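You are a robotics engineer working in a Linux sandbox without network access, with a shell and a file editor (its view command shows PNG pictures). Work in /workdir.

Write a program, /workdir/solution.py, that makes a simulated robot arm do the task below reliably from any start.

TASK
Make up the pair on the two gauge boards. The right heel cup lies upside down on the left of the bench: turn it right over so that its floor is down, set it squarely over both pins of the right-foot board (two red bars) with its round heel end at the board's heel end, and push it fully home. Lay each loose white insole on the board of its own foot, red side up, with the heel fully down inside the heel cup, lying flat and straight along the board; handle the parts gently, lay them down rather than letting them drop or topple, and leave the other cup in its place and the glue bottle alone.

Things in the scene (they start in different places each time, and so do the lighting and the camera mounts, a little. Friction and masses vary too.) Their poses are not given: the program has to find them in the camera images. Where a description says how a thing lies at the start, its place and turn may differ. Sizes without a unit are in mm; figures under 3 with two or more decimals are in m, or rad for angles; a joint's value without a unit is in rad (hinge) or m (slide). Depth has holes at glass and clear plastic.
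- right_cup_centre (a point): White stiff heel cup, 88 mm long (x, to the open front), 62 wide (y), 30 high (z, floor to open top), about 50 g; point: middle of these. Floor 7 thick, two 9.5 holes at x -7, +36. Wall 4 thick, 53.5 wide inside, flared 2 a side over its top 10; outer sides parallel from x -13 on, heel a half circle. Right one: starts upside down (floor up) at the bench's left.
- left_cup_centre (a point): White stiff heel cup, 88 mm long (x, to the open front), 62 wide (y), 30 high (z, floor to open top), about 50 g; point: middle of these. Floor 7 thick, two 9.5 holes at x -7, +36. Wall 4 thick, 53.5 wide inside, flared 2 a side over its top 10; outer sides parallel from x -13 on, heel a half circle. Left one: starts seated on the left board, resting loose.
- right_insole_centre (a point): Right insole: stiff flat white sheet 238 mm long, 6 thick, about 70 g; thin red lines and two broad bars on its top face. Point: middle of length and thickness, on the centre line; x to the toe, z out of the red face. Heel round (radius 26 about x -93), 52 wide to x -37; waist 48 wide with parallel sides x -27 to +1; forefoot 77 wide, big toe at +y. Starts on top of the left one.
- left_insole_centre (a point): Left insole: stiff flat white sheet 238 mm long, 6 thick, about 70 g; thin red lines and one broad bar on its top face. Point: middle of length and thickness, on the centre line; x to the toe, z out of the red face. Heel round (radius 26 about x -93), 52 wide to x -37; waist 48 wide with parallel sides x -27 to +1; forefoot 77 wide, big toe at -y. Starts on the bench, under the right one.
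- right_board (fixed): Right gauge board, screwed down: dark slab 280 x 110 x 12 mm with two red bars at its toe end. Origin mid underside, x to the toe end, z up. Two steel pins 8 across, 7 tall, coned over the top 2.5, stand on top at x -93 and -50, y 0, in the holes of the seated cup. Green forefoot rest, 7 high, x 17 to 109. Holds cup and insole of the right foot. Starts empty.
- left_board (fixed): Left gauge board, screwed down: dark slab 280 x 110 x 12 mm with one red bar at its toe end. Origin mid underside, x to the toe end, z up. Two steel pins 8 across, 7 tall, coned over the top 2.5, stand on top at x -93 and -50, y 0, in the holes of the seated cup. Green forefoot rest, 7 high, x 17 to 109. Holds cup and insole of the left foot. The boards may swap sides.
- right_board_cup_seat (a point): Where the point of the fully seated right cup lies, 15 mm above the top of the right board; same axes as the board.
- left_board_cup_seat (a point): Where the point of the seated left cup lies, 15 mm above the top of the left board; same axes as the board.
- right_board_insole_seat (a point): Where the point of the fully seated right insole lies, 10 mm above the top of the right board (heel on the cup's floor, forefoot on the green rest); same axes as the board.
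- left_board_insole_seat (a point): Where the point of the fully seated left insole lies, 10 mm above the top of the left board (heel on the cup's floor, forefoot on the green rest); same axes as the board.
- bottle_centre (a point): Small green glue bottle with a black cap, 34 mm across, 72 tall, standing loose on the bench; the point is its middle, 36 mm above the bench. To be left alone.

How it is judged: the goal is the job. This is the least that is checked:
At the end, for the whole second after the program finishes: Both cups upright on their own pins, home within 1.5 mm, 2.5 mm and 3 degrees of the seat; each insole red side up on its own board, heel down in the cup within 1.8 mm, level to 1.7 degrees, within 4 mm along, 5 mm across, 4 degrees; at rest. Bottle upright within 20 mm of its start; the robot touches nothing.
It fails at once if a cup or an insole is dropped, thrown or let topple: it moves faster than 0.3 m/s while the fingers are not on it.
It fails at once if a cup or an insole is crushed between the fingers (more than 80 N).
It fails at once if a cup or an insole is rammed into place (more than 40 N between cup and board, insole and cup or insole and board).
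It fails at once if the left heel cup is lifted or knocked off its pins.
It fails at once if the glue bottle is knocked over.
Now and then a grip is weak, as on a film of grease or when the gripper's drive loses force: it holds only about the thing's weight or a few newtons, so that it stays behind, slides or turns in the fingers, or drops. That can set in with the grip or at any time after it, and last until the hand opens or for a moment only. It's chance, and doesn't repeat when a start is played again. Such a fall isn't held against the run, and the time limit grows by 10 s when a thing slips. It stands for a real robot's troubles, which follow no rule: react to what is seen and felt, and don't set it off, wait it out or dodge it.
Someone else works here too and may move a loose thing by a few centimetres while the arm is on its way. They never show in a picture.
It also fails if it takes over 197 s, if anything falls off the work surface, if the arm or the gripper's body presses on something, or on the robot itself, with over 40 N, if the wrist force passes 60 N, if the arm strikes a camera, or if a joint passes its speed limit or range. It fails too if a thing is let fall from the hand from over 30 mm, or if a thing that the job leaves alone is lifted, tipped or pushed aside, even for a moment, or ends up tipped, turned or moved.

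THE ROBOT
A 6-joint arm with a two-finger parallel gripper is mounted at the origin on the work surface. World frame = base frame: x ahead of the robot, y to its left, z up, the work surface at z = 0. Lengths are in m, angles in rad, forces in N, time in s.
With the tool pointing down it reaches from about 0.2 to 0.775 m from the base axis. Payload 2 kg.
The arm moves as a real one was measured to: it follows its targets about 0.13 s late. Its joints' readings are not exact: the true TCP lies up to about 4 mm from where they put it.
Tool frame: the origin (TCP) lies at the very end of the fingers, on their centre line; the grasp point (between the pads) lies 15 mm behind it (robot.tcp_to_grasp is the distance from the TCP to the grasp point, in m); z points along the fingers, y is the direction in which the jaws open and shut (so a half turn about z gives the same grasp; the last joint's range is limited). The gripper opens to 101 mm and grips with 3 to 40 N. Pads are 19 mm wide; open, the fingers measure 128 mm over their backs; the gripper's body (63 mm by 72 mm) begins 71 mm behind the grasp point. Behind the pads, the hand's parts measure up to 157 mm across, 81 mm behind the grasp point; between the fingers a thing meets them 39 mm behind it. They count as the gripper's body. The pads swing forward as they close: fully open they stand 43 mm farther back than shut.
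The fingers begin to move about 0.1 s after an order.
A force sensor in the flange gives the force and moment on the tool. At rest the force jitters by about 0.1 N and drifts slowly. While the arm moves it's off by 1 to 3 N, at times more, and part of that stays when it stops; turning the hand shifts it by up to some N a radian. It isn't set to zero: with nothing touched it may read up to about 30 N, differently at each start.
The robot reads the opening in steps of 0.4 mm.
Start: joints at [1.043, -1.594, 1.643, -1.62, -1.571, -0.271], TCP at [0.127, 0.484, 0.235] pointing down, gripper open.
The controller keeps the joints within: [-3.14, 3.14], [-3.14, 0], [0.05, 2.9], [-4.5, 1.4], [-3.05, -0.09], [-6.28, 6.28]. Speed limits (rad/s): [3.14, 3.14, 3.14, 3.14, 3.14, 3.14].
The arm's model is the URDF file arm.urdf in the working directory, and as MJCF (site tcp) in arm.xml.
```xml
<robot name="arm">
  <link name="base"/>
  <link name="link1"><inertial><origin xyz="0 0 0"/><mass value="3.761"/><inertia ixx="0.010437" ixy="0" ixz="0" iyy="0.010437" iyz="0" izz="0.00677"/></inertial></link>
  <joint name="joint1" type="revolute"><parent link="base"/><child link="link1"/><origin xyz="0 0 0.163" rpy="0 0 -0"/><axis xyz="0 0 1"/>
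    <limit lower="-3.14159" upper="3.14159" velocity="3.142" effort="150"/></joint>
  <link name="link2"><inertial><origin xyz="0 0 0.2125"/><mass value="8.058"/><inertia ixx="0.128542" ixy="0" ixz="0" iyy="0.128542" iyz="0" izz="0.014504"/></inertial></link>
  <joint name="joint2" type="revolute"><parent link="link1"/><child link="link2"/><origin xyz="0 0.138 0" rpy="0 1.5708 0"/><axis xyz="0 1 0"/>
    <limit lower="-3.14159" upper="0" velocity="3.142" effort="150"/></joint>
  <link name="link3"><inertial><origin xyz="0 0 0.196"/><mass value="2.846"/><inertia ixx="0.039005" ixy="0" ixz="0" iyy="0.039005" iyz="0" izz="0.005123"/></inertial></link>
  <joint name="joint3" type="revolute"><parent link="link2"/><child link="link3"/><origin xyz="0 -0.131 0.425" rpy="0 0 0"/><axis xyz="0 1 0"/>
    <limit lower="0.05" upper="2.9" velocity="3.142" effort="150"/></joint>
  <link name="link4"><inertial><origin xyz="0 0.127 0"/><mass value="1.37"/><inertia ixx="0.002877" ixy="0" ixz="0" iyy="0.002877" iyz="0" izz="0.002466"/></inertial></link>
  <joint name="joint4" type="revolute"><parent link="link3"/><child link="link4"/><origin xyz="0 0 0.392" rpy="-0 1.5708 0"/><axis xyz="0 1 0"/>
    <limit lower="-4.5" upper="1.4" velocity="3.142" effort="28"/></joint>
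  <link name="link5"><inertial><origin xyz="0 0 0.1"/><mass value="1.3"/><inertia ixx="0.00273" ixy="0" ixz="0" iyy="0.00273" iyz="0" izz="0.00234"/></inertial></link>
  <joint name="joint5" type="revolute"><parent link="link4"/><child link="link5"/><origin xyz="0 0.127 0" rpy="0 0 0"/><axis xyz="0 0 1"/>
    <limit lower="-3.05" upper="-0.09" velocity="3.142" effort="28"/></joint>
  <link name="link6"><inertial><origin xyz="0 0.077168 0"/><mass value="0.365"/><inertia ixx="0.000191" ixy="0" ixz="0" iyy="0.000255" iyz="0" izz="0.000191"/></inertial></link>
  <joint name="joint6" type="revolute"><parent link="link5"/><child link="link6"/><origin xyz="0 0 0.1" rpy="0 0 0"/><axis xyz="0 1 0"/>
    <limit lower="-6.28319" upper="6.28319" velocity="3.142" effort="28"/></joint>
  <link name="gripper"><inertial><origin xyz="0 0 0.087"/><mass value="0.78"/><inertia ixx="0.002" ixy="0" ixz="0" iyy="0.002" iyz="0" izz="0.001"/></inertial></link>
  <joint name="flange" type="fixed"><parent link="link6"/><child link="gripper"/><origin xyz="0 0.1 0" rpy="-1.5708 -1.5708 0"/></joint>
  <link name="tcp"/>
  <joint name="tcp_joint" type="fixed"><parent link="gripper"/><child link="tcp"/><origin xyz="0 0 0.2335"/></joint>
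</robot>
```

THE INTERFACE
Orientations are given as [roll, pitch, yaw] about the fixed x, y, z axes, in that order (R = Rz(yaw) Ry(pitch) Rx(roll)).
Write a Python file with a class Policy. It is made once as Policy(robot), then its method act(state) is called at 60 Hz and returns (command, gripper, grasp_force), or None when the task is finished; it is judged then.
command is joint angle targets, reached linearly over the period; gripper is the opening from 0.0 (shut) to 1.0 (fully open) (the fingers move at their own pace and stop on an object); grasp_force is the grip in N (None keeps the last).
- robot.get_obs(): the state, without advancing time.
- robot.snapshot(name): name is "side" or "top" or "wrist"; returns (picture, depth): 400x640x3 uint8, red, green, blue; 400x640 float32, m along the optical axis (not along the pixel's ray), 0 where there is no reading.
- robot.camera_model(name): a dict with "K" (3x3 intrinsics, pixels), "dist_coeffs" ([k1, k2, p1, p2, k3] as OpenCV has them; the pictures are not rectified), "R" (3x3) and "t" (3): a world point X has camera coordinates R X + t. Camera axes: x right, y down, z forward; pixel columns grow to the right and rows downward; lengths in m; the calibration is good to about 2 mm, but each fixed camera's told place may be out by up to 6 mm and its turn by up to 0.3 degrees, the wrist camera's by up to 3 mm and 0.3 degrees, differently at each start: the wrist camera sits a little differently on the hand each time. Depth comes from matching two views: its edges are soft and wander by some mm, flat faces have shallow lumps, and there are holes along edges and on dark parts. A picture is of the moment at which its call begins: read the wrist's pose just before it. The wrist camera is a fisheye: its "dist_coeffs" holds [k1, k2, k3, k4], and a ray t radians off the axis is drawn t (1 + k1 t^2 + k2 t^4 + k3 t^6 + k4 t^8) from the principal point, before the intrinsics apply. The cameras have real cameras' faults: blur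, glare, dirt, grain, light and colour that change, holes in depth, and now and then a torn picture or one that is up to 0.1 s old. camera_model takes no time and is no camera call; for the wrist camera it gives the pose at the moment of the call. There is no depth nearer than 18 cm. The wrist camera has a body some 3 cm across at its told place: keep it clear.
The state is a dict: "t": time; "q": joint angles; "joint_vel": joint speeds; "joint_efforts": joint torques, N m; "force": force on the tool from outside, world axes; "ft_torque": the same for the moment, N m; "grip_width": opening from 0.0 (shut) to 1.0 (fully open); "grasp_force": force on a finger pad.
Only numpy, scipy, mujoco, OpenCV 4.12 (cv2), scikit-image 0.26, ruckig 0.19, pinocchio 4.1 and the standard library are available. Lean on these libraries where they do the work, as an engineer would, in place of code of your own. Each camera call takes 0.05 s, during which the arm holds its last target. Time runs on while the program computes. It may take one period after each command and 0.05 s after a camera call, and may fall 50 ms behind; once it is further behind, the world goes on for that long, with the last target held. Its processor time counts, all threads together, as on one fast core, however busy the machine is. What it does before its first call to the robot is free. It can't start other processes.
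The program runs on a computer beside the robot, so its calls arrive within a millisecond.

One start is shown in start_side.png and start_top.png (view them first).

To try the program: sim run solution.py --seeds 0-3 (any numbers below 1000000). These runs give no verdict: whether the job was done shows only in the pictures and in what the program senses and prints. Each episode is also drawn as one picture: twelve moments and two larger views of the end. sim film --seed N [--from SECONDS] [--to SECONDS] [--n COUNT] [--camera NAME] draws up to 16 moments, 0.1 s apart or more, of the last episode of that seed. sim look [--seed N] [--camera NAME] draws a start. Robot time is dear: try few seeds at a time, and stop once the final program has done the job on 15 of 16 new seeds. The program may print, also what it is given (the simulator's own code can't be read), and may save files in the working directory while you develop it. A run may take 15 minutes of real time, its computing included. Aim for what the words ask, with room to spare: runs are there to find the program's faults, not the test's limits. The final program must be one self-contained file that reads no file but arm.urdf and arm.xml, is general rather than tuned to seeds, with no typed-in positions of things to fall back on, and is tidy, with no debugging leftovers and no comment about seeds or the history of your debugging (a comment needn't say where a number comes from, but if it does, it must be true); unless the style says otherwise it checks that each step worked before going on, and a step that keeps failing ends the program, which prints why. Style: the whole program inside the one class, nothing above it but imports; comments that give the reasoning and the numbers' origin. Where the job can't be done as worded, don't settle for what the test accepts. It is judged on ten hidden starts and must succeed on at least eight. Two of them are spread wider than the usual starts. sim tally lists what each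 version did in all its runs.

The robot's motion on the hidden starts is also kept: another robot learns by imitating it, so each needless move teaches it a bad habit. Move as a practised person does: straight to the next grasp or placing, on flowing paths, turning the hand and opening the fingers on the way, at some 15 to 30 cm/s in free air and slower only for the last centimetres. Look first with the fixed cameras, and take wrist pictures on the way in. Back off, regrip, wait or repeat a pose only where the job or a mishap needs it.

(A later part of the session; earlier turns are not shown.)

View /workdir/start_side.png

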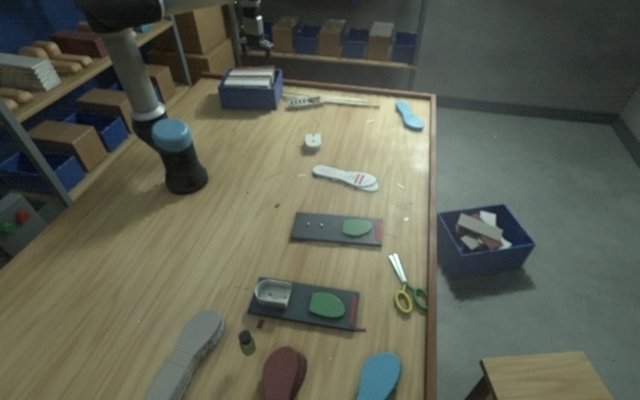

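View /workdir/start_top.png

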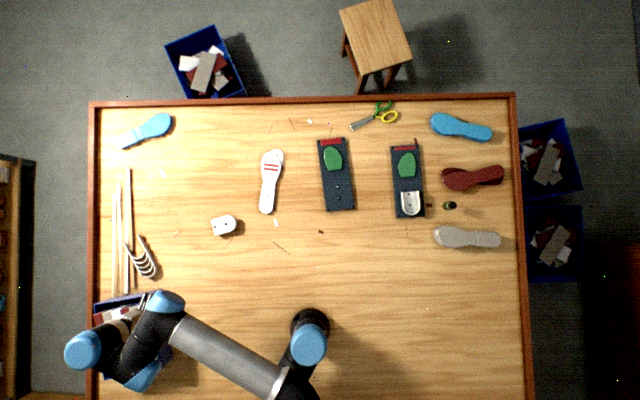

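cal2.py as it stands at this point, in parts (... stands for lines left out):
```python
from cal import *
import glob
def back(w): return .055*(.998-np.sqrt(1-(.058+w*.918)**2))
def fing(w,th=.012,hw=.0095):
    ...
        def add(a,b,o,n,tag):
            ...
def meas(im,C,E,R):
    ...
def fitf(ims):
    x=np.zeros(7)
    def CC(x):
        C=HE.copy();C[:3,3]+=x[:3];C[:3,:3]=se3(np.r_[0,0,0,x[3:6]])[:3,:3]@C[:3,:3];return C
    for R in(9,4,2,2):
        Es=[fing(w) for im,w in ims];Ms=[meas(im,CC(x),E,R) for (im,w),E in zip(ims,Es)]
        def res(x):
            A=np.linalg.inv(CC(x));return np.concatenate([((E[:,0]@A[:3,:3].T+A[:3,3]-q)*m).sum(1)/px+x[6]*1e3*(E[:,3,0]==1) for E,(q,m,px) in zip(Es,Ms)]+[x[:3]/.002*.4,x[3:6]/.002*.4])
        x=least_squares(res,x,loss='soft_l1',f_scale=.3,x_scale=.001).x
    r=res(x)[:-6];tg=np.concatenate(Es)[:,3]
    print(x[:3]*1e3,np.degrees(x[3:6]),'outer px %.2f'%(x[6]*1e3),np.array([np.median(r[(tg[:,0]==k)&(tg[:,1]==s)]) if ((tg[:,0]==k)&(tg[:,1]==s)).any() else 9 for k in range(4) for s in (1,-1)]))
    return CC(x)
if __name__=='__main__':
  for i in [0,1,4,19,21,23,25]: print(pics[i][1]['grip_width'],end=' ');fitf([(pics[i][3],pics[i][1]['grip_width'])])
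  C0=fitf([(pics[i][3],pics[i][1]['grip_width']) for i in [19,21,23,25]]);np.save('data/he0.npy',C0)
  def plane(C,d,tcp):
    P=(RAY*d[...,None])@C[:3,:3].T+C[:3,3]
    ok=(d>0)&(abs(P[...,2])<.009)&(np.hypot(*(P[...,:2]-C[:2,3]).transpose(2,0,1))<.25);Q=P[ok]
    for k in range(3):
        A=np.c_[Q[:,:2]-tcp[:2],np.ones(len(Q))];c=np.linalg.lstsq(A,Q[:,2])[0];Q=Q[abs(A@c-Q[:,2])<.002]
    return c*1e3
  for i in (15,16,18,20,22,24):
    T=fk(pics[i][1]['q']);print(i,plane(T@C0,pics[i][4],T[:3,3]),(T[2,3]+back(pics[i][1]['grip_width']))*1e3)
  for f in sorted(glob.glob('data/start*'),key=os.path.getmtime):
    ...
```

```bash
cd /workdir; cat > solution.py <<'E'
import os
from collections import deque
from types import SimpleNamespace

import cv2
import mujoco
import numpy as np
import ruckig
from scipy.ndimage import map_coordinates
from scipy.optimize import least_squares
from scipy.spatial.transform import Rotation


class Policy:
    """Turns the right heel cup over, seats it on its pins and lays both insoles.

    The hand cannot come at the cup from below, so the cup makes two quarter
    turns about the jaws' axis and stands on its open front between them.

    Things are found roughly by matching their relief to the depth pictures
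    (which glare does not spoil), then finely by fitting their outlines to wrist
    pictures. The last picture before a grasp or a placing is taken close by, and
    a held part is measured by the same camera as its seat, so the errors of the
    arm and of the camera's mount drop out.

    The job is one generator that yields once a control period; long
    computations yield as well, so the arm keeps moving while they run.
    Poses are 4x4 matrices in a frame whose z = 0 is the bench as last seen.
    A hand "vector" is x, y, z, yaw, tilt, roll in the arm's own frame: yaw points
    to the camera's side of the hand, and positive tilt lowers that side.
    """

    MM = 0.001
    PERIOD = 1 / 60
    SPEED, TURN_RATE = 0.27, 1.2    # m/s and rad/s in free air
    # Fitted to logged moves: the arm's 0.13 s lag is a delay and a first-order lag.
    DELAY, LAG = 0.055, 0.075
    STROKE = 0.101                  # the gripper's full opening
    GRIP = 18.0                     # N: over 20 times a part's weight, far below crushing
    CELL = 0.004                    # of height maps: about one pixel of the top camera
    REACH = 0.8                     # parts are only looked for where the arm can get at them
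    TRIES = 5                       # mishaps allowed for each part

    class Mishap(Exception):
        """A step went wrong in a way that looking and trying again may mend."""

    class GiveUp(Exception):
        """The job cannot go on."""

    def __init__(self, robot):
        cv2.setNumThreads(1)
        self.robot = robot
        here = os.path.dirname(os.path.abspath(__file__))
        path = "arm.xml" if os.path.exists("arm.xml") else os.path.join(here, "arm.xml")
        self.arm = mujoco.MjModel.from_xml_path(path)
        self.arm_data = mujoco.MjData(self.arm)
        self.shapes = {"cup": self.cup_shape(),
                       "right insole": self.insole_shape(1), "left insole": self.insole_shape(-1),
                       "right board": self.board_shape(1), "left board": self.board_shape(-1)}
        self.rests = self.cup_rests()
        self.reliefs = self.make_reliefs()
        self.lenses = {}
        self.pose = {}                  # where each thing is believed to be
        self.level = np.eye(4)          # bench frame -> arm frame
        self.held = None                # name of the part in the fingers
        self.strokes = []
        self.opening, self.grip = self.STROKE, self.GRIP
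        self.forces = deque(maxlen=20)
        self.steps = self.job()

    def act(self, state):
        self.state, self.now = state, state["t"]
        self.hand = self.forward(state["q"])
        self.forces.append(self.hand[:3, :3].T @ state["force"])    # its bias turns with the tool
        try:
            next(self.steps)
        except StopIteration:
            return None
        except self.GiveUp as why:
            print(f"Stopped: {why}")
            return None
        wanted = self.inverse(self.matrix(self.target()), self.joints, 2)
        step = 2.4 * max(self.now - self.sent, self.PERIOD)         # 3/4 of the joints' speed limit
        self.joints = self.joints + np.clip(wanted - self.joints, -step, step)
        self.joints = np.clip(self.joints, *(self.arm.jnt_range + [0.02, -0.02]).T)
        self.sent = self.now
        return self.joints, self.opening / self.STROKE, self.grip

    # ------------------------------------------------------------------ the job

    def job(self):
        self.joints, self.sent = np.array(self.state["q"]), self.now
        self.aim = self.vector(self.hand, np.zeros(6))
        yield from self.survey()
        for name in ("cup", "right insole", "left insole"):
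            yield from self.bring_home(name)
        yield from self.finish_strokes()
        print("Done: the cup and both insoles were seen on their seats.")

    def bring_home(self, name):
        """Picks and places a part until it is seen on its seat."""
        mishaps = 0
        while True:
            try:
                plan = yield from self.pick(name)
                yield from self.place(name, plan)
                if plan.final:
                    yield from self.check_seated(name)
                    return
            except self.Mishap as why:
                mishaps += 1
                print(f"{self.now:.1f} s, {name}: {why}")
                self.halt()
                if mishaps >= self.TRIES:
                    raise self.GiveUp(f"the {name} went wrong {mishaps} times, last: {why}")
                yield from self.recover(name)

    def seat(self, name):
        """The pose of a part that is home, from the figures in the task."""
        if name == "cup":       # holes at -7 and 36 on pins at -93 and -50
            return self.pose["right board"] @ self.frame(-0.086, 0, 0.027)
        # Heel and cup are concentric at x = -6; a millimetre more keeps the heel off the back wall.
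        return self.pose[self.board_of(name)] @ self.frame(-0.005, 0, 0.022)

    @staticmethod
    def board_of(name):
        return "left board" if name == "left insole" else "right board"

    def pick(self, name):
        """Goes to a stand-off, looking on the way and on arrival, then grasps."""
        plan = self.plan(name)
        for _ in range(4):
            self.opening = max(plan.opening, self.opening if plan.in_place else 0)
            yield from self.travel(plan.standoff, skip=name if plan.in_place else None)
            if self.remaining() > 0.9 and not plan.in_place:
                yield from self.finish_strokes(0.6)
                shot = yield from self.shoot()
                if (yield from self.locate(name, shot, search=True)):
                    update = self.plan(name)
                    if self.gap(update.standoff, plan.standoff) < 0.06:
                        plan = update
                        self.stroke(self.goal(plan.standoff))
            yield from self.settle()
            yield from self.look_at(name)
            before, plan = plan, self.plan(name)
            if self.gap(plan.standoff, before.standoff) < 0.01:
                break
        else:
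            raise self.Mishap("it does not stay where it was seen")
        self.opening = plan.opening
        self.stroke(self.goal(plan.grasp), speed=0.12)
        yield from self.finish_strokes(0.05, limit=8)
        yield from self.close(plan.width)
        self.held, self.in_hand, self.width = name, plan.in_hand, plan.width
        self.picked_at = self.pose[name]
        return plan

    def close(self, width):
        self.opening, self.grip = 0.0, self.GRIP
        widths, start = deque(maxlen=5), self.now
        while self.now - start < 1.5:
            yield
            widths.append(self.state["grip_width"] * self.STROKE)
            if widths[-1] < width - 0.004:
                raise self.Mishap("the fingers closed on nothing")
            if self.now - start > 0.25 and np.ptp(widths) < 0.0003:
                break
        if abs(widths[-1] - width) > 0.002:
            raise self.Mishap(f"the fingers stopped at {widths[-1] / self.MM:.0f} mm")

    def place(self, name, plan):
        """Carries the held part to just above its next place, aims it there and lays it down."""
        def where():
            return self.seat(name) if plan.final else plan.spot

        def hand_at(height):
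            return self.frame(0, 0, height) @ where() @ np.linalg.inv(self.in_hand)

        # The insole's heel waits above the cup's rim (23 over its floor), the cup above the pins (7).
        hover = 0.031 if name != "cup" else 0.015 if plan.final else 0.010
        yield from self.travel(hand_at(hover), on_rise=self.check_lift)
        if plan.final and self.remaining() > 0.7:
            yield from self.finish_strokes(0.55)
            shot = yield from self.shoot()
            yield from self.locate_board(self.board_of(name), shot, rough=True)
            self.stroke(self.goal(hand_at(hover)))
        for _ in range(4):
            yield from self.settle()
            before = hand_at(hover)
            shot = yield from self.shoot()
            seen = yield from self.locate_in_hand(shot)
            if plan.final:
                seen &= yield from self.locate_board(self.board_of(name), shot)
            self.stroke(self.goal(hand_at(hover)))
            if seen and self.gap(before, hand_at(hover)) < 0.005:
                break
        else:
            raise self.Mishap("it could not be lined up with its place")
        # Quickly to 2.5 mm short of the first thing that can be touched, then by feel.
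        pins = 0.007 if name == "cup" and plan.final else 0
        yield from self.finish_strokes(0.15)
        self.stroke(self.goal(hand_at(pins + 0.0025)), speed=0.08)
        yield from self.finish_strokes(0.08, limit=6)
        floor = self.goal(hand_at(0))[2]
        short = (yield from self.press(floor - 0.005, push=10 if pins else 6)) - floor
        self.note("pressed", short)
        if short > 0.003:
            raise self.Mishap(f"it stopped {short / self.MM:.0f} mm above its place")
        self.pose[name] = where()
        yield from self.release(plan.width + (0.012 if plan.final else 0.028))

    def release(self, opening):
        """Opens the fingers and returns once they are clear of the part."""
        self.held, self.opening, start = None, opening, self.now
        while self.state["grip_width"] * self.STROKE < min(opening, self.width + 0.008) - 0.001:
            if self.now - start > 2:
                raise self.GiveUp("the fingers do not open")
            yield

    def check_lift(self):
        yield from self.finish_strokes(0.4)
        shot = yield from self.shoot()
        if not (yield from self.locate_in_hand(shot)):
            raise self.Mishap("it did not come up with the fingers")

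    def check_seated(self, name):
        """Rises from the seat and compares part and board in one picture."""
        board = self.board_of(name)
        self.stroke(self.aim + [0, 0, 0.045, 0, 0, 0], speed=0.15)
        yield from self.finish_strokes(0.2)
        for _ in range(3):
            shot = yield from self.shoot()
            if (yield from self.locate_board(board, shot, rough=True)):
                self.pose[name] = self.seat(name)
                if (yield from self.locate(name, shot)) and self.is_home(name):
                    return
            yield from self.settle()
        raise self.Mishap("it is not seen lying on its seat")

    def is_home(self, name):
        off = np.linalg.inv(self.seat(name)) @ self.pose[name]
        turn = np.degrees(Rotation.from_matrix(off[:3, :3]).as_rotvec())
        self.note("home", off[:3, 3], turn)
        return (np.all(np.abs(off[:3, 3]) < [0.003, 0.0035, 0.002])
                and np.all(np.abs(turn) < ([3, 3, 3] if name == "cup" else [2, 1.5, 3])))

    def recover(self, name):
        raise self.GiveUp("no recovery")
        yield

    def note(self, *what):
        pass

    # ----------------------------------------------------------------- planning

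    def plan(self, name):
        """Chooses the grasp for a part as it lies, and where it goes next."""
        pose = self.pose[name]
        if name != "cup":
            # Straight down on the waist, toward its front end where the weight is, with the
            # camera over the heel. The tips stay 2 mm above whatever the insole lies on.
            options = [(self.frame(0, 0, 0, np.pi), [-0.011, 0, -0.001], 0, 0.048, None)]
        else:
            rest = self.rest_of(pose)
            options = [(rest.axes, rest.tip, tilt, rest.width, then) for tilt, then in rest.moves]
        for axes, tip, tilt, width, then in options:
            hand = axes @ self.matrix([0, 0, 0, 0, np.radians(tilt), 0])
            hand[:3, 3] = tip + hand[:3, 2] * self.set_back(width)
            grasp = pose @ hand
            near = self.gap(np.linalg.inv(self.level) @ self.hand, grasp, radius=0) < 0.05
            plan = SimpleNamespace(grasp=grasp, in_hand=np.linalg.inv(hand), width=width,
                                   opening=width + (0.018 if name == "cup" else 0.012),
                                   final=then is None, spot=None, in_place=False)
            if name == "cup" and near:
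                plan.in_place = abs(self.goal(grasp)[3] - self.aim[3]) < 0.3 and rest is self.rests["end"]
            back = 0.02 if plan.in_place else 0.04 if name == "cup" else 0.025
            plan.standoff = grasp @ self.frame(0, 0, -back)
            if then is not None:
                plan.spot = self.free_spot(name, pose, axes, then)
            goal = self.seat(name) if plan.final else plan.spot
            if self.can_reach(grasp, name) and self.can_reach(goal @ plan.in_hand.__class__(plan.in_hand.shape, buffer=hand.copy()), name):
                return plan
        raise self.GiveUp(f"the {name} lies where the hand cannot take it")

    def free_spot(self, name, pose, axes, turn):
        """The pose in which to set the cup down on the nearest bare bench, after tilting by turn.

        The hand then swings across the line to the arm's base, which asks least of the arm's reach.
        """
        bare = cv2.dilate(self.terrain(name), self.disc(0.05)) < 0.008
        radius = np.hypot(self.map_x, self.map_y)
        cost = np.hypot(self.map_x - pose[0, 3], self.map_y - pose[1, 3])
        cost[~bare | (radius < 0.4) | (radius > 0.68)] = np.inf
        if np.isinf(cost.min()):
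            raise self.GiveUp("there is no bare bench to turn the cup on")
        x, y = self.map_x.flat[cost.argmin()], self.map_y.flat[cost.argmin()]
        spot = self.frame(x, y, 0, np.arctan2(y, x) + np.pi / 2, np.radians(turn)) @ axes.T
        spot[2, 3] = -self.moved(spot, self.shapes[name].skin)[:, 2].min()
        return spot

    def can_reach(self, hand, name):
        """Whether the arm can hold the hand there, off its limits and clear of the bench's things."""
        vector = self.vector(hand, self.aim)
        azimuth = np.arctan2(vector[1], vector[0])
        q = self.inverse(hand, [azimuth - 0.25, -1.4, 1.8, -2.0, -1.57, azimuth - vector[3]], 15)
        low, high = (self.arm.jnt_range + [0.2, -0.2]).T
        if self.gap(self.forward(q), hand) > 0.001 or np.any(q[:5] < low[:5]) or np.any(q[:5] > high[:5]):
            return False
        body = self.moved(hand, self.body_points())
        return bool(np.all(body[:, 2] > self.sample(self.terrain(name), body) + 0.004))

    def body_points(self):
        """Corners of the gripper's body, the camera and the wrist, in the tool frame."""
        return np.array([[x, y, z] for x in (-1, 1) for y in (-1, 1) for z in (1,)]
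                        ).reshape(-1, 1, 3).__mul__(
            [[0.012, 0.07, -0.075], [0.032, 0.036, -0.086], [0.045, 0.045, -0.2], [0.06, 0.06, -0.33]]
        ).reshape(-1, 3).tolist() + [
            (self.mount[:3, 3] + [x, 0, z]).tolist() for x in (-0.02, 0.02) for z in (-0.02, 0.02)]

    def terrain(self, skip=None):
        """Height map of all that stands on the bench, but for one part."""
        heights = self.fixtures.copy()
        for name in ("cup", "right insole", "left insole"):
            if name != skip and name != self.held:
                self.stamp(heights, self.moved(self.pose[name], self.shapes[name].skin[::3]))
        return heights

    def stamp(self, heights, points):
        i, j = np.rint((points[:, :2] - self.map_origin) / self.CELL).astype(int).T
        inside = (i >= 0) & (j >= 0) & (i < heights.shape[0]) & (j < heights.shape[1])
        np.maximum.at(heights, (i[inside], j[inside]), points[inside, 2].astype(heights.dtype))

    def sample(self, heights, points):
        return map_coordinates(heights, ((points[:, :2] - self.map_origin) / self.CELL).T, order=0)

    def disc(self, radius):
        size = 2 * round(radius / self.CELL) + 1
        return cv2.getStructuringElement(cv2.MORPH_ELLIPSE, (size, size))

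    # ------------------------------------------------------------------- motion

    def stroke(self, goal, speed=None):
        """Starts a jerk-limited move from the last goal to this one.

        Strokes add up, so one begun before the last has ended rounds the corner
        or corrects the course without a stop.
        """
        change = goal - self.aim
        self.aim = np.array(goal)
        length, turn = np.linalg.norm(change[:3]), np.linalg.norm(change[3:])
        size = max(length / self.SPEED, turn / self.TURN_RATE, 1e-4)     # seconds at full speed
        request = ruckig.InputParameter(1)
        request.target_position = [size]
        request.max_velocity = [(speed or self.SPEED) / self.SPEED]
        request.max_acceleration, request.max_jerk = [3.0], [15.0]       # full speed in 0.5 s
        profile = ruckig.Trajectory(1)
        ruckig.Ruckig(1).calculate(request, profile)
        self.strokes.append((self.now, profile, change / size, size))

    def target(self, lead=True):
        """The hand vector for now, led by its velocity to cancel the arm's first-order lag."""
        self.strokes = [s for s in self.strokes if self.now - s[0] < s[1].duration]
        vector = self.aim.copy()
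        for start, profile, direction, size in self.strokes:
            (done,), (rate,), _ = profile.at_time(self.now - start + self.PERIOD)
            vector += direction * (done - size + lead * self.LAG * rate)
        return vector

    def remaining(self):
        return max([start + profile.duration - self.now for start, profile, _, _ in self.strokes] + [0])

    def halt(self):
        self.aim, self.strokes = self.target(lead=False), []

    def goal(self, hand):
        return self.vector(self.level @ hand, self.aim)

    def finish_strokes(self, early=0.0, limit=15):
        while self.remaining() > early:
            self.watch(limit)
            yield

    def settle(self):
        """Waits out the arm's delay, so that even a picture 0.1 s old shows the hand where it is."""
        end = self.now + self.remaining() + self.DELAY
        while self.now < end:
            self.watch(15)
            yield

    def watch(self, limit):
        """Feels for a lost part, and for a force that rose faster than the sensor's bias wanders."""
        if self.held and self.state["grip_width"] * self.STROKE < self.width - 0.004:
            self.held = None
            raise self.Mishap("it slipped out of the fingers")
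        forces = np.array(self.forces)
        if np.linalg.norm(forces[-2:].mean(0) - forces[:10].mean(0)) > limit:
            self.aim, self.strokes = self.vector(self.hand, self.aim), []
            raise self.Mishap("the hand met something")

    def travel(self, hand, skip=None, on_rise=None):
        """Starts toward a hand pose in an arc only as high as the things under the way demand."""
        start, goal = self.aim.copy(), self.goal(hand)
        width = self.width if self.held else self.opening
        tips = [[x, y * (width / 2 + 0.012), -self.set_back(width)] for x in (-0.01, 0.01) for y in (-1, 1)]
        points = np.array(tips + self.body_points())
        if self.held:
            points = np.vstack([points, self.moved(self.in_hand, self.shapes[self.held].edges[::6, 0])])
        heights = cv2.dilate(self.terrain(skip), self.disc(0.016))
        top, to_bench = -1, np.linalg.inv(self.level)
        for share in np.linspace(0, 1, 25):
            vector = start + share * (goal - start)
            swept = self.moved(to_bench @ self.matrix(vector), points)
            top = max(top, vector[2] + np.max(self.sample(heights, swept) + 0.014 - swept[:, 2]))
        up, over = start.copy(), goal.copy()
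        up[2], over[2] = max(start[2], top), max(goal[2], top)
        if over[2] - goal[2] < 0.004:
            over = goal
        if up[2] - start[2] > 0.002:
            self.stroke(up)
        if on_rise:
            yield from on_rise()
        yield from self.finish_strokes(0.3)
        self.stroke(over)
        if over is not goal:
            # The way down is timed to begin as the crossing slows.
            begin = self.now + max(self.remaining() - 0.4, 0)
            self.stroke(goal)
            self.strokes[-1] = (begin,) + self.strokes[-1][1:]

    def press(self, lowest, push):
        """Lowers the held part by feel until it bears push newtons; returns the hand's height.

        Touching the bench showed some 45 N per mm of target, so with the arm's delay 6 mm/s keeps
        the first touch under 20 N, and 0.2 mm/s per N is a stable gain for yielding sideways
        to the pins' cones and the cup's flare.
        """
        zero = np.mean(list(self.forces)[-8:], axis=0)
        heights, touching, start = deque(maxlen=10), False, self.now
        while self.now - start < 6:
            force = self.hand[:3, :3] @ (np.mean(list(self.forces)[-2:], axis=0) - zero)
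            height = self.hand[2, 3]
            heights.append(height if touching else height + 1)
            if not touching and force[2] > 3:
                touching, self.strokes, self.aim[2] = True, [], height - 0.0001
            elif touching and force[2] < 1 and np.ptp(heights) > 0.0002:
                touching = False
            if touching:
                sideways = force[:2] - np.clip(force[:2], -1, 1)
                self.aim[:3] += 0.0002 * self.PERIOD * np.append(sideways, force[2] - push)
                if force[2] > 0.6 * push and np.ptp(heights) < 0.00012:
                    break
            else:
                self.aim[2] -= 0.006 * self.PERIOD
            if height < lowest:
                break
            self.watch(30)
            yield
        return self.hand[2, 3]

    # ------------------------------------------------------------------- seeing

    def snap(self, camera):
        """One picture, with its depth as points in the camera's frame."""
        told = self.robot.camera_model(camera)
        picture, depth = self.robot.snapshot(camera)
        self.now += 0.05
        if camera not in self.lenses:
            grid = np.mgrid[:400, :640][::-1].reshape(2, -1).T.astype(np.float32)[:, None]
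            undistort = cv2.fisheye.undistortPoints if camera == "wrist" else cv2.undistortPoints
            rays = undistort(grid, told["K"], told["dist_coeffs"]).reshape(400, 640, 2)
            self.lenses[camera] = SimpleNamespace(K=told["K"], k=told["dist_coeffs"],
                                                  rays=np.dstack([rays, np.ones((400, 640), np.float32)]))
        pose = np.eye(4)
        pose[:3, :3], pose[:3, 3] = told["R"].T, -told["R"].T @ told["t"]
        return SimpleNamespace(picture=picture, depth=depth, camera=pose, rays=self.lenses[camera].rays)

    def cloud(self, shot, step):
        depth = shot.depth[::step, ::step]
        seen = depth > 0
        return self.moved(shot.camera, shot.rays[::step, ::step][seen] * depth[seen][:, None]), seen

    def level_shot(self, shot, centre, radius):
        """Fits the bench's plane round centre and moves the shot into that frame, which it returns.

        The arm's joint errors tilt and lift the bench by up to some 0.6 degrees and 4 mm.
        """
        points, seen = self.cloud(shot, 5)
        points[:, :2] -= centre
        near = (np.hypot(points[:, 0], points[:, 1]) < radius) & (np.abs(points[:, 2]) < 0.025)
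        if near.sum() < 100:
            return None
        basis, z = np.c_[points[near, :2], np.ones(near.sum())], points[near, 2]
        plane = np.array([0, 0, np.percentile(z, 35)])
        for band in (0.006, 0.004, 0.003, 0.002):
            flat = np.abs(basis @ plane - z) < band
            plane = np.linalg.lstsq(basis[flat], z[flat], rcond=None)[0]
        level = (self.frame(*centre, plane[2], 0, -plane[0], plane[1]) @ self.frame(*-centre, 0))
        shot.camera = np.linalg.inv(level) @ shot.camera
        shot.wood = np.median(shot.picture[::5, ::5][seen][near][flat], axis=0) + 1
        return level

    def shoot(self):
        """A wrist picture, levelled on the bench and made ready for fitting outlines."""
        for _ in range(3):
            state = self.robot.get_obs()
            self.now, hand = state["t"], self.forward(state["q"])
            shot = self.snap("wrist")
            shot.camera, shot.opening = hand @ self.mount, state["grip_width"] * self.STROKE
            level = self.level_shot(shot, hand[:2, 3], 0.3)
            if level is not None:
                break
        else:
            raise self.GiveUp("the wrist camera does not see the bench")
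        self.level, shot.hand = level, np.linalg.inv(level) @ hand
        self.prepare(shot)
        yield
        return shot

    def prepare(self, shot):
        # Two channels, scaled by the wood's colour: brightness, and blue less red, which is
        # zero on wood in light or shade and positive on the white parts and on the slabs.
        mix = np.array([[-1, 0, 1], [0.3, 0.5, 0.2]]) / shot.wood
        shot.channels = cv2.GaussianBlur(cv2.transform(shot.picture.astype(np.float32), mix), (5, 5), 0.6)
        shot.free = np.ones((400, 640), np.uint8)
        half, tip = shot.opening / 2, -self.set_back(shot.opening)
        blocks = [[[x, y * w, z] for y in (-1, 1) for x, w, z in
                   ((0.019, 0.02, -0.085), (-0.019, 0.02, -0.085), (0.024, 0.036, -0.12), (0.035, 0.04, -0.2),
                    (-0.03, 0.04, -0.2))]]
        for side in (-1, 1):
            blocks.append([[x, side * (half + y), tip + z] for x in (-0.01, 0.01)
                           for y in (0, 0.013) for z in (0, -0.045)])
            blocks.append([[x, side * y, z] for x in (-0.012, 0.014) for y, z in
                           ((half, tip - 0.036), (half + 0.03, tip - 0.04), (half + 0.03, tip - 0.06),
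                            (0, -0.088), (0.036, -0.12))])
        for block in blocks:
            self.blank(shot.free, shot, self.moved(shot.hand, np.array(block)))

    def blank(self, mask, shot, points):
        hull = cv2.convexHull(self.project(shot, points).astype(np.int32))
        cv2.fillConvexPoly(mask, hull, 0)
        cv2.polylines(mask, [hull], True, 0, 5)

    def project(self, shot, points):
        """Wrist pixels of points, by the fisheye law given in the task."""
        lens = self.lenses["wrist"]
        p = (points - shot.camera[:3, 3]) @ shot.camera[:3, :3]
        off = np.hypot(p[..., 0], p[..., 1]) + 1e-9
        angle = np.arctan2(off, p[..., 2])
        drawn = angle * np.polyval([*lens.k[::-1], 1], angle ** 2) / off
        return (p[..., :2] * drawn[..., None] * lens.K.diagonal()[:2] + lens.K[:2, 2]).astype(np.float32)

    def visible(self, shape, shot, pose, points, mask):
        """Which of a shape's own points the camera can see."""
        u, v = np.rint(self.project(shot, self.moved(pose, points))).astype(int).T
        seen = (u > 4) & (v > 4) & (u < 635) & (v < 395)
        seen[seen] = mask[v[seen], u[seen]] > 0
        if shape.solid:
            sight = self.moved(np.linalg.inv(pose), shot.camera[:3, 3]) - points
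            sight /= np.linalg.norm(sight, axis=1, keepdims=True)
            way = points[:, None] + sight[:, None] * np.arange(0.001, 0.09, 0.002)[:, None]
            seen &= ~shape.solid(way / self.MM).any(axis=1)
        return seen

    def find_edges(self, shape, shot, pose, edges, reach):
        """Seeks the picture's edge across each edge sample, up to reach pixels away.

        Returns the samples' places, outward directions, metres per pixel, offsets (px) and contrasts.
        """
        edges = edges @ pose[:3, :3].T
        points = edges[:, 0] + pose[:3, 3]
        sight = points - shot.camera[:3, 3]
        out = np.cross(edges[:, 1], sight)
        out *= (np.sign(np.sum(out * (edges[:, 2] + edges[:, 3]), axis=1)) / np.linalg.norm(out, axis=1))[:, None]
        scale = np.linalg.norm(sight, axis=1) / self.lenses["wrist"].K[0, 0]
        steps = np.arange(-reach - 1, reach + 1.1, 0.5)
        pixels = self.project(shot, points[:, None] + out[:, None] * np.outer(scale, steps)[..., None])
        profile = cv2.remap(shot.channels, pixels, None, cv2.INTER_CUBIC)
        fall = np.maximum(profile[:, :-2] - profile[:, 2:], 0) @ shape.channels
        steps, rows = steps[1:-1], np.arange(len(points))
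        best = 1 + np.argmax((fall * np.exp(-0.5 * (steps / reach) ** 2))[:, 1:-1], axis=1)
        left, peak, right = fall[rows, best - 1], fall[rows, best], fall[rows, best + 1]
        between = np.clip(0.5 * (left - right) / np.minimum(left + right - 2 * peak, -1e-6), -1, 1)
        contrast = np.where(peak >= np.maximum(left, right), peak, 0)
        return points, out, scale, steps[best] + 0.5 * between, contrast

    def fit(self, shape, shot, pose, spread, reaches, axes=np.eye(3), mask=None, use_depth=True):
        """Fits a shape's outline, and its flat faces to the depth, starting from pose.

        spread is how far the pose may be out: mm along and degrees about the given axes.
        Returns the pose and the share of the outline that was found where it should be.
        """
        mask = shot.free if mask is None else mask
        prior = np.zeros((7, 7))
        prior[:3, :3] = axes.T / (np.array(spread[:3])[:, None] * self.MM)
        prior[3:6, 3:6] = axes.T / np.radians(spread[3:])[:, None]
        prior[6, 6] = 1 / 0.2       # blur swells or shrinks an outline by a fraction of a pixel
        total, quality = np.zeros(7), 0.0
        for count, reach in enumerate(reaches):
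            if count % 2 == 0:
                eye = self.moved(np.linalg.inv(pose), shot.camera[:3, 3])
                facing = np.sum(shape.edges[:, 2:] * (eye - shape.edges[:, :1]), axis=2)
                edges = shape.edges[(facing[:, 0] * facing[:, 1] < 0) | shape.flat]
                edges = edges[self.visible(shape, shot, pose, edges[:, 0], mask)]
                faces = shape.faces[np.sum(shape.faces[:, 1] * (eye - shape.faces[:, 0]), axis=1) > 0.05]
                faces = faces[self.visible(shape, shot, pose, faces[:, 0], mask)]
                if len(edges) < 15:
                    return pose, 0.0
            points, out, scale, offset, contrast = self.find_edges(shape, shot, pose, edges, reach)
            rows = np.c_[out, np.cross(points - pose[:3, 3], out), scale] / scale[:, None]
            wanted, trust = offset - total[6], np.minimum(contrast / 0.1, 1) ** 2 / 0.7 ** 2
            band = np.full(len(rows), max(0.5 * reach, 0.7))
            if use_depth and len(faces):
                more, gaps = self.face_gaps(shot, pose, faces)
                rows, wanted = np.vstack([rows, more]), np.append(wanted, gaps)
                trust = np.append(trust, np.full(len(gaps), 1 / 1.5 ** 2))
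                band = np.append(band, np.full(len(gaps), 1.0 + reach / 2))
            change = np.zeros(7)
            for _ in range(4):
                weight = trust / (1 + ((wanted - rows @ change) / band) ** 2) ** 2
                change = np.linalg.solve((rows.T * weight) @ rows + prior.T @ prior,
                                         (rows.T * weight) @ wanted - prior.T @ prior @ total)
            total += change
            pose = pose.copy()
            pose[:3, :3] = cv2.Rodrigues(change[3:6])[0] @ pose[:3, :3]
            pose[:3, 3] += change[:3]
            good = np.abs(wanted - rows @ change)[:len(edges)] < 0.9
            quality = np.mean(good & (contrast > 0.03))
            yield
        self.note("fit", shape, shot, pose, quality, edges, good & (contrast > 0.03), total)
        return pose, quality

    def face_gaps(self, shot, pose, faces):
        """How far, in mm, the depth lies outside each face sample, and how a pose change moves it."""
        points, normals = self.moved(pose, faces[:, 0]), faces[:, 1] @ pose[:3, :3].T
        u, v = np.rint(self.project(shot, points)).astype(int).T
        u, v = np.clip(u, 0, 639), np.clip(v, 0, 399)
        depth = shot.depth[v, u]
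        gaps = np.sum((self.moved(shot.camera, shot.rays[v, u] * depth[:, None]) - points) * normals, axis=1)
        rows = np.c_[normals, np.cross(points - pose[:3, 3], normals), np.zeros(len(points))]
        return rows[depth > 0] / self.MM, gaps[depth > 0] / self.MM

    def calibrate_mount(self, shot):
        """Finds where the wrist camera really sits from where it sees the open fingers."""
        shape, mask = self.finger_shape(shot.opening), np.ones((400, 640), np.uint8)
        pose, quality = yield from self.fit(shape, shot, shot.hand, (2, 2, 2, 0.1, 0.1, 0.1),
                                            (8, 4, 2, 2), mask=mask, use_depth=False)
        if quality > 0.6:
            self.mount = np.linalg.inv(pose) @ shot.camera
        return quality > 0.6

    def survey(self):
        """Finds the boards, the cup and the insoles before the arm moves."""
        first = self.snap("wrist")
        self.mount = np.linalg.inv(self.hand) @ first.camera
        for _ in range(4):
            if (yield from self.calibrate_mount((yield from self.shoot()))):
                break
        else:
            raise self.GiveUp("the wrist camera does not see the fingers")
        self.map_origin = np.array([0.1, -self.REACH])
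        self.map_x, self.map_y = np.mgrid[0.1:self.REACH + 0.1:self.CELL, -self.REACH:self.REACH:self.CELL]
        for _ in range(3):
            shots = [(yield from self.shoot())] + self.fixed_shots()
            if (yield from self.find_everything(shots)):
                return
        raise self.GiveUp("the boards, the cup and the insoles were not all found")

    def fixed_shots(self):
        shots = [self.snap(camera) for camera in ("top", "side")]
        return [s for s in shots if self.level_shot(s, np.array([self.REACH / 2, 0]), 0.5) is not None]

    def find_everything(self, shots):
        heights, seen = self.height_map(shots)
        rest = heights.copy()
        for name, relief in (("left board", "left board"), ("right board", "right board"),
                             ("cup", "over"), ("right insole", "stack")):
            found = yield from self.match(self.reliefs[relief], rest, seen, None, 3)
            self.note("match", name, found)
            if not found or found[0][0] > 0.5:
                return False
            self.pose[name] = found[0][1]
            footprint = np.zeros_like(rest)
            self.stamp(footprint, self.moved(self.pose[name], self.shapes[name].skin) + [0, 0, 1])
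            rest[cv2.dilate(footprint, self.disc(0.01)) > 0] = 0
        self.pose["left insole"] = self.frame(0, 0, -0.006) @ self.pose["right insole"]
        # What is left is the bottle and the clutter; the lumps of the bare bench stay under 7 mm.
        self.fixtures = np.where(rest > 0.007, rest + 0.01, 0).astype(np.float32)
        for name in ("left board", "right board"):
            self.stamp(self.fixtures, self.moved(self.pose[name], self.shapes[name].skin))
        return True

    def height_map(self, shots):
        """Mean height in each cell of the map, and which cells were seen. The arm is left out."""
        count, total = np.zeros(self.map_x.size), np.zeros(self.map_x.size)
        for shot in shots:
            points, _ = self.cloud(shot, 1 if len(shots) > 1 else 2)
            i, j = np.rint((points[:, :2] - self.map_origin) / self.CELL).astype(int).T
            keep = ((i >= 0) & (j >= 0) & (i < self.map_x.shape[0]) & (j < self.map_x.shape[1])
                    & (points[:, 2] < 0.12) & (points[:, 2] > -0.015))
            cells = i[keep] * self.map_x.shape[1] + j[keep]
            count += np.bincount(cells, minlength=count.size)
            total += np.bincount(cells, points[keep, 2], count.size)
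        count, total = (cv2.GaussianBlur(a.reshape(self.map_x.shape).astype(np.float32), (3, 3), 0.6)
                        for a in (count, total))
        return total / np.maximum(count, 1e-3), (count > 0.15).astype(np.float32)

    def match(self, relief, heights, seen, around, count):
        """The best places for a relief in a height map, anywhere or within (x, y, radius).

        Returns (cost, pose) pairs, best first. The cost is the squared height error as a share
        of that on bare bench; a cell that was not seen counts as a third wrong.
        """
        x, y, radius = around or (0, 0, self.REACH)
        coarse, margin = 2 * self.CELL, radius + relief.radius
        window = tuple(slice(*np.clip(np.rint((c - o + np.array([-margin, margin])) / coarse), 0, n // 2)
                             .astype(int) * 2) for c, o, n in zip((x, y), self.map_origin, heights.shape))
        weight, first, second, xs, ys = (
            cv2.resize(a[window].astype(np.float32), None, fx=0.5, fy=0.5, interpolation=cv2.INTER_AREA)
            for a in (seen, seen * heights, seen * heights ** 2, self.map_x, self.map_y))
        outside = np.hypot(xs - x, ys - y) > radius
        trials = []
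        for yaw, (model, within) in relief.turned.items():
            cost = (cv2.filter2D(second, -1, within) - 2 * cv2.filter2D(first, -1, model)
                    + cv2.filter2D(weight - 1 / 3, -1, model ** 2)) / np.sum(model ** 2) + 1 / 3
            cost[outside] = np.inf
            trials.append((cost.min(), xs.flat[cost.argmin()], ys.flat[cost.argmin()], yaw))
            if len(trials) % (12 if around else 36) == 0:
                yield

        def errors(place):
            cells = ((self.moved(self.frame(*place[:2], 0, place[2]), relief.points)[:, :2]
                      - self.map_origin) / self.CELL).T
            known = map_coordinates(seen, cells, order=1)
            wrong = map_coordinates(heights, cells, order=1) - relief.points[:, 2]
            return np.append(wrong * np.sqrt(known), np.sqrt(np.sum((1 - known) * relief.points[:, 2] ** 2) / 3)
                             ) / np.linalg.norm(relief.points[:, 2])

        starts, found = [], []
        for _, *place in sorted(trials):
            if len(starts) < count and all(
                    np.hypot(place[0] - s[0], place[1] - s[1]) > 0.02 or np.cos(place[2] - s[2]) < 0.9
                    for s in starts):
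                starts.append(place)
                best = least_squares(errors, place, x_scale=[0.005, 0.005, 0.05], max_nfev=6)
                found.append((2 * best.cost, self.frame(*best.x[:2], 0, best.x[2]) @ relief.pose))
                yield
        return sorted(found, key=lambda pair: pair[0])

    def locate(self, name, shot, search=False):
        """Updates a loose part's pose from a wrist picture; returns whether it was seen."""
        shape, pose = self.shapes[name], self.pose[name]
        spread = (5, 5, 2, 2, 2, 5)
        if not search:
            found, quality = yield from self.fit(shape, shot, pose, spread, (6, 3, 2, 2))
            if quality > 0.6:
                self.pose[name] = found
                return True
        heights, seen = self.height_map([shot])
        yield
        if name == "cup":
            relief = self.reliefs[self.rest_of(pose).name]
        else:
            relief = self.reliefs[name]
            heights = np.clip(heights - (pose[2, 3] - 0.003), 0, 0.006)
        best = 0.55
        for _, start in (yield from self.match(relief, heights, seen, (*pose[:2, 3], 0.07), 2)):
            start[2, 3] = pose[2, 3]
            found, quality = yield from self.fit(shape, shot, start, spread, (5, 3, 2, 2))
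            if quality > best:
                best, self.pose[name] = quality, found
            if quality > 0.75:
                break
        return best > 0.55

    def look_at(self, name):
        for _ in range(3):
            if (yield from self.locate(name, (yield from self.shoot()))):
                return
        raise self.Mishap("it is not seen where it was")

    def locate_board(self, name, shot, rough=False):
        mask = shot.free.copy()
        if self.held:
            self.blank(mask, shot, self.moved(shot.hand @ self.in_hand, self.shapes[self.held].edges[:, 0]))
        pose, quality = yield from self.fit(self.shapes[name], shot, self.pose[name], (8, 8, 0.7, 0.1, 0.1, 2),
                                            (14, 8, 4, 2) if rough else (8, 4, 2, 2), mask=mask, use_depth=False)
        if quality > 0.5:
            self.pose[name] = self.frame(*pose[:2, 3], 0, np.arctan2(pose[1, 0], pose[0, 0]))
        return quality > 0.5

    def locate_in_hand(self, shot):
        """Updates the held part's pose in the hand, where the pads leave it free to slide and pitch."""
        pose, quality = yield from self.fit(self.shapes[self.held], shot, shot.hand @ self.in_hand,
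                                            (1, 1, 0.5, 0.5, 1, 1), (4, 3, 2, 2), shot.hand[:3, :3], use_depth=False)
        self.note("inhand", np.linalg.inv(shot.hand) @ pose)
        if quality > 0.5:
            self.in_hand = np.linalg.inv(shot.hand) @ pose
        return quality > 0.5

    # ------------------------------------------------------------------- shapes
    # Written in mm. An edge sample is a point, its tangent and the outward normals of the two
    # faces that meet there; a face sample is a point and its normal; skin points fill the body.
    # The channel weights say what falls, in a picture, on crossing the outline outward.

    @staticmethod
    def arc(x, radius, start, stop, count):
        angles = np.radians(np.linspace(start, stop, count))
        return [(x + radius * np.cos(a), radius * np.sin(a)) for a in angles]

    @staticmethod
    def rim(corners, z, cap, step=3.0):
        """Edge samples along a line of corners that has the body on its left, at height z."""
        samples = []
        for a, b in zip(np.array(corners[:-1], float), np.array(corners[1:], float)):
            length = np.linalg.norm(b - a)
            (tx, ty), count = (b - a) / length, max(1, round(length / step))
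            for share in (np.arange(count) + 0.5) / count:
                samples.append([[*(a + share * (b - a)), z], [tx, ty, 0], [ty, -tx, 0],
                                [0, 0, cap] if cap else [ty, -tx, 0]])
        return samples

    @staticmethod
    def fill(corners, inset, step):
        """Grid points that lie at least inset within an outline."""
        outline = np.array(corners, np.float32)
        (x0, y0), (x1, y1) = outline.min(0), outline.max(0)
        return [(x, y) for x in np.arange(x0 + inset, x1, step) for y in np.arange(y0 + inset, y1, step)
                if cv2.pointPolygonTest(outline, (float(x), float(y)), True) >= inset]

    def shape(self, edges, faces, skin, channels, solid=None):
        edges, faces = np.array(edges, float), np.array(faces, float).reshape(-1, 2, 3)
        edges[:, 0] *= self.MM
        faces[:, 0] *= self.MM
        return SimpleNamespace(edges=edges, faces=faces, skin=np.array(skin, float) * self.MM, solid=solid,
                               channels=np.array(channels, np.float32), flat=solid is None)

    @staticmethod
    def cup_solid(points, slack=0.3):
        x, y, z = np.moveaxis(points, -1, 0)
        radius = np.hypot(np.minimum(x + 13, 0), y)
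        floor = (z < -8 - slack) & (np.hypot(np.minimum(np.abs(x + 7), np.abs(x - 36)), y) > 4.75 + slack)
        wall = radius > 26.75 + 0.2 * np.maximum(z - 5, 0) + slack
        return (x < 44 - slack) & (radius < 30.75 - slack) & (np.abs(z) < 15 - slack) & (floor | wall)

    def cup_shape(self):
        outer = [(44, 30.75), *self.arc(-13, 30.75, 90, 270, 31), (44, -30.75)]
        inner = [(44, -28.75), *self.arc(-13, 28.75, 270, 90, 31), (44, 28.75)]
        edges = self.rim(outer + outer[:1], -15, -1) + self.rim(outer, 15, 1) + self.rim(inner, 15, 1)
        edges += self.rim([(44, -26), (44, 26)], -8, 1)
        for x in (-7, 36):
            edges += self.rim(self.arc(x, 4.75, 360, 0, 13), -15, -1) + self.rim(self.arc(x, 4.75, 360, 0, 13), -8, 1)
        # Upright edges: at each corner of the outside, and where the walls' insides meet the front.
        ring = np.array(outer)
        sides = np.roll(ring, -1, axis=0) - ring
        normals = np.c_[sides[:, 1], -sides[:, 0], np.zeros(len(ring))] / np.hypot(*sides.T)[:, None]
        edges += [[[*corner, z], [0, 0, 1], normals[i - 1], normals[i]]
                  for i, corner in enumerate(ring) for z in range(-12, 13, 3)]
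        edges += [[[44, side * (26.75 + 0.2 * max(z - 5, 0)), z], [0, 0, 1], [1, 0, 0], [0, -side, 0]]
                  for side in (-1, 1) for z in range(-6, 13, 3)]
        faces = [[[x, y, z], [0, 0, up]] for z, up, inset in ((-15, -1, 7), (-8, 1, 12))
                 for x, y in self.fill(outer, inset, 6) if np.hypot(min(abs(x + 7), abs(x - 36)), y) > 9]
        faces += [[[x, side * 30.75, z], [0, side, 0]] for side in (-1, 1)
                  for x in range(-8, 38, 6) for z in (-7, 0, 7)]
        grid = np.mgrid[-43.5:44:1.5, -30:31:1.5, -15:15.1:3].reshape(3, -1).T
        grid = np.vstack([grid, grid[grid[:, 2] == -9] + [0, 0, 1]])
        return self.shape(edges, faces, grid[self.cup_solid(grid, -0.1)], (1, 0.5), self.cup_solid)

    def insole_outline(self, foot):
        """Heel and waist from the task; the forefoot was traced in a rectified wrist picture."""
        right = [*self.arc(-93, 26, 90, 270, 25), (-37, -26), (-27, -24), (1, -24), (20, -29), (40, -34.2),
                 (50, -36), (60, -36.6), (70, -36.2), (80, -33.2), (90, -28.4), (100, -21.3), (110, -9),
                 (115, -1), (118, 7), (119, 14), (115, 25.5), (108, 32.5), (100, 36), (90, 38.7), (72, 39.5),
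                 (60, 38.5), (50, 37), (40, 34.5), (20, 29), (1, 24), (-27, 24), (-37, 26)]
        return [(x, foot * y) for x, y in right][::foot]

    def insole_shape(self, foot):
        outline = self.insole_outline(foot)
        faces = [[[x, y, 3], [0, 0, 1]] for x, y in self.fill(outline, 8, 7)]
        skin = [[x, y, 3] for x, y in self.fill(outline, 0, 1.5)]
        return self.shape(self.rim(outline + outline[:1], 3, 0), faces, skin, (1, 0.5))

    def board_shape(self, foot):
        """The slab's top edge. Its skin has the forefoot rest, and on the left board the seated cup."""
        outline = [(-140, -55), (140, -55), (140, 55), (-140, 55)]
        edges = self.rim(outline[3:] + outline[:1], 12, 0, 2) + self.rim(outline[:4], 12, 0, 4)
        skin = [[x, y, 12] for x, y in self.fill(outline, 0, 1.5)]
        skin += [[x - 6, y, 19] for x, y in self.fill(self.insole_outline(foot), 4, 1.5) if x > 23]
        if foot < 0:
            skin = np.vstack([skin, self.cup_shape().skin / self.MM + [-86, 0, 27]])
        return self.shape(edges, [], skin, (1, 0))

    def finger_shape(self, opening):
        """The fingers' outlines against the bench: tips, backs and the pads' far rims."""
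        half, tip, edges = opening / 2 / self.MM, -self.set_back(opening) / self.MM, []
        for side in (-1, 1):
            for a, b, inward in (((9.5, half + 2, tip), (9.5, half + 10, tip), (0, 0, -1)),
                                 ((9.5, half + 12, tip - 4), (9.5, half + 12, tip - 26), (0, -1, 0)),
                                 ((7, half, tip), (-7, half, tip), (0, 1, 0)),
                                 ((-9.5, half, tip - 3), (-9.5, half, tip - 12), (0, 1, 0))):
                a, b, inward = np.array([a, b, inward]) * [1, side, 1]
                edges += [[p, (b - a) / np.linalg.norm(b - a), inward, inward] for p in np.linspace(a, b, 10)]
        return self.shape(edges, [], [], (0, 1))

    def cup_rests(self):
        """The ways the cup can lie, and how to take it from each.

        axes: the directions, in the cup, of the camera's side of the hand, of the jaws and of up.
        tip: where in the cup the fingertips go: on the parallel sides, with their corners 5 mm or
        more off the bench before and after, and the cup short of the links 40 mm behind them.
        moves: the hand's tilt at the grasp and the turn before setting down (None: to the seat),
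        best first. A turn of 0 only swings the cup round to where the arm can tilt it.
        """
        table = {"over": ((1, 0, 0), (0, 0, -1), (24, 0, 2), 61.5, ((-50, 90), (-35, 90), (0, 0))),
                 "end": ((0, 0, -1), (-1, 0, 0), (14, 0, -7), 61.5, ((-60, None), (-45, None), (-30, 0))),
                 "upright": ((-1, 0, 0), (0, 0, 1), (14, 0, -7), 61.5, ((15, None), (0, None))),
                 "left side": ((1, 0, 0), (0, -1, 0), (24, -18, 0), 30, ((-45, 90), (0, 0))),
                 "right side": ((1, 0, 0), (0, 1, 0), (24, 18, 0), 30, ((-45, 90), (0, 0)))}
        rests = {}
        for name, (ahead, up, tip, width, moves) in table.items():
            axes = np.eye(4)
            axes[:3, :3] = np.c_[ahead, np.cross(up, ahead), up]
            rests[name] = SimpleNamespace(name=name, axes=axes, tip=np.array(tip) * self.MM,
                                          width=width * self.MM, moves=moves)
        return rests

    def rest_of(self, pose):
        return max(self.rests.values(), key=lambda rest: (pose @ rest.axes)[2, 2])

    def make_reliefs(self):
        reliefs = {name: self.relief(name, np.eye(4)) for name in ("left board", "right board")}
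        reliefs["stack"] = self.relief("right insole", self.frame(0, 0, 0.009))
        for name in ("left insole", "right insole"):
            reliefs[name] = self.relief(name, self.frame(0, 0, 0.003))
        for name, rest in self.rests.items():
            pose = rest.axes.T.copy()
            pose[2, 3] = -self.moved(pose, self.shapes["cup"].skin)[:, 2].min()
            reliefs[name] = self.relief("cup", pose)
        return reliefs

    def relief(self, name, pose):
        """A thing's height seen from above, as soft as the depth, with 10 mm of bench round it."""
        skin = self.moved(pose, self.shapes[name].skin)
        radius, fine = np.hypot(skin[:, 0], skin[:, 1]).max() + 0.012, self.CELL / 2
        half = int(np.ceil(radius / fine / 4)) * 4
        image = np.zeros((2 * half + 1, 2 * half + 1), np.float32)
        np.maximum.at(image, tuple(np.rint(skin[:, :2] / fine).astype(int).T + half), skin[:, 2])
        image = cv2.morphologyEx(image, cv2.MORPH_CLOSE, np.ones((3, 3)))
        within = cv2.dilate((image > 0).astype(np.float32), self.disc(0.02))
        image = cv2.GaussianBlur(image, (0, 0), 1.5) * within
        i, j = np.nonzero(within[::2, ::2])
        points = np.c_[(2 * i - half) * fine, (2 * j - half) * fine, image[2 * i, 2 * j]]
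        turned = {}
        for degrees in range(0, 360, 10):
            turn = cv2.getRotationMatrix2D((half, half), degrees, 1)
            turned[np.radians(degrees)] = [cv2.warpAffine(a, turn, a.shape)[::4, ::4].copy() for a in (image, within)]
        return SimpleNamespace(pose=pose, radius=radius, points=points, turned=turned)

    # ----------------------------------------------------------------- geometry

    def set_back(self, opening):
        """How far behind the TCP the fingertips stand. Each swings on 55 mm links from 3.3 degrees;
        that gives the task's 43 mm when open and agreed with touches of the bench at six openings."""
        return 0.055 * (0.998 - np.sqrt(1 - (0.058 + opening / 0.11) ** 2))

    @staticmethod
    def frame(x, y, z, yaw=0.0, pitch=0.0, roll=0.0):
        pose = np.eye(4)
        pose[:3, :3], pose[:3, 3] = Rotation.from_euler("ZYX", [yaw, pitch, roll]).as_matrix(), (x, y, z)
        return pose

    def matrix(self, vector):
        return self.frame(*vector) @ np.diag([1.0, -1, -1, 1])

    @staticmethod
    def vector(hand, near):
        """The hand vector of a pose, with its yaw taken the short way from that of near."""
        angles = Rotation.from_matrix(hand[:3, :3] * [1, -1, -1]).as_euler("ZYX")
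        angles[0] = near[3] + (angles[0] - near[3] + np.pi) % (2 * np.pi) - np.pi
        return np.append(hand[:3, 3], angles)

    @staticmethod
    def moved(pose, points):
        return points @ pose[:3, :3].T + pose[:3, 3]

    @staticmethod
    def gap(a, b, radius=0.06):
        """How far two poses differ: their shift, plus what their turn does at the given radius."""
        turn = np.linalg.norm(cv2.Rodrigues(a[:3, :3].T @ b[:3, :3])[0])
        return np.linalg.norm(a[:3, 3] - b[:3, 3]) + radius * turn

    def forward(self, q):
        self.arm_data.qpos[:] = q
        mujoco.mj_kinematics(self.arm, self.arm_data)
        pose = np.eye(4)
        pose[:3, :3], pose[:3, 3] = self.arm_data.site_xmat[0].reshape(3, 3), self.arm_data.site_xpos[0]
        return pose

    def inverse(self, hand, q, rounds):
        """Damped Newton steps from q toward a hand pose."""
        q, jacobian = np.array(q, float), np.zeros((6, 6))
        for _ in range(rounds):
            pose = self.forward(q)
            mujoco.mj_comPos(self.arm, self.arm_data)
            mujoco.mj_jacSite(self.arm, self.arm_data, jacobian[:3], jacobian[3:], 0)
            error = np.append(hand[:3, 3] - pose[:3, 3], cv2.Rodrigues(hand[:3, :3] @ pose[:3, :3].T)[0])
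            q += np.clip(np.linalg.solve(jacobian.T @ jacobian + 1e-5 * np.eye(6), jacobian.T @ error), -0.4, 0.4)
        return q
E
python - <<'E'
s=open('solution.py').read()
s=s.replace("goal @ plan.in_hand.__class__(plan.in_hand.shape, buffer=hand.copy())","goal @ hand")
a=s.index("        return np.array([[x, y, z] for x in (-1, 1) for y");b=s.index("    def terrain")
s=s[:a]+'''        blocks = ((0.012, 0.07, -0.075), (0.032, 0.036, -0.086), (0.045, 0.045, -0.2), (0.06, 0.06, -0.33))
        body = [[i * x, j * y, z] for x, y, z in blocks for i in (-1, 1) for j in (-1, 1)]
        camera = [self.mount[:3, 3] + [x, 0, z] for x in (-0.02, 0.02) for z in (-0.02, 0.02)]
        return np.array(body + camera)

'''+s[b:]
s=s.replace("np.array(tips + self.body_points())","np.vstack([tips, self.body_points()])")
s=s.replace("profile.at_time(self.now - start + self.PERIOD)","profile.at_time(max(self.now - start + self.PERIOD, 0))")
open('solution.py','w').write(s)
E
cat > off1.py <<'E'
import pickle,glob,os,time,numpy as np,cv2
from solution import Policy
np.set_printoptions(precision=2,suppress=True,linewidth=170)
class R:
    def __init__(s,d): s.d=d;s.k=0
    def get_obs(s): return s.d['obs']
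    def camera_model(s,n): return s.d[n][0][0]
    def snapshot(s,n): s.k+=1;return s.d[n][s.k%3][1:]
class P(Policy):
    def note(s,k,*a):
        if k=='match': print('   ',a[0],[(round(c,2),(T[:2,3]*1e3).astype(int).tolist(),int(np.degrees(np.arctan2(T[1,0],T[0,0])))) for c,T in a[1]])
        if k=='fit': print('   fit q %.2f'%a[3],a[6][:3]*1e3,np.degrees(a[6][3:6]),a[6][6].round(2))
if __name__=='__main__':
  for f in sorted(glob.glob('data/start*'),key=os.path.getmtime):
    d=pickle.load(open(f,'rb'));t0=time.time();p=P(R(d));t1=time.time();p.state=d['obs'];p.now=0;p.hand=p.forward(d['obs']['q']);p.aim=p.vector(p.hand,np.zeros(6))
    n=sum(1 for _ in p.survey());t2=time.time();pl=p.plan('cup');print(f,round(t1-t0,2),round(t2-t1,2),n,round(time.time()-t2,3),np.degrees(p.goal(pl.grasp)[3:]),pl.spot[:3,3])
E
python off1.py
```

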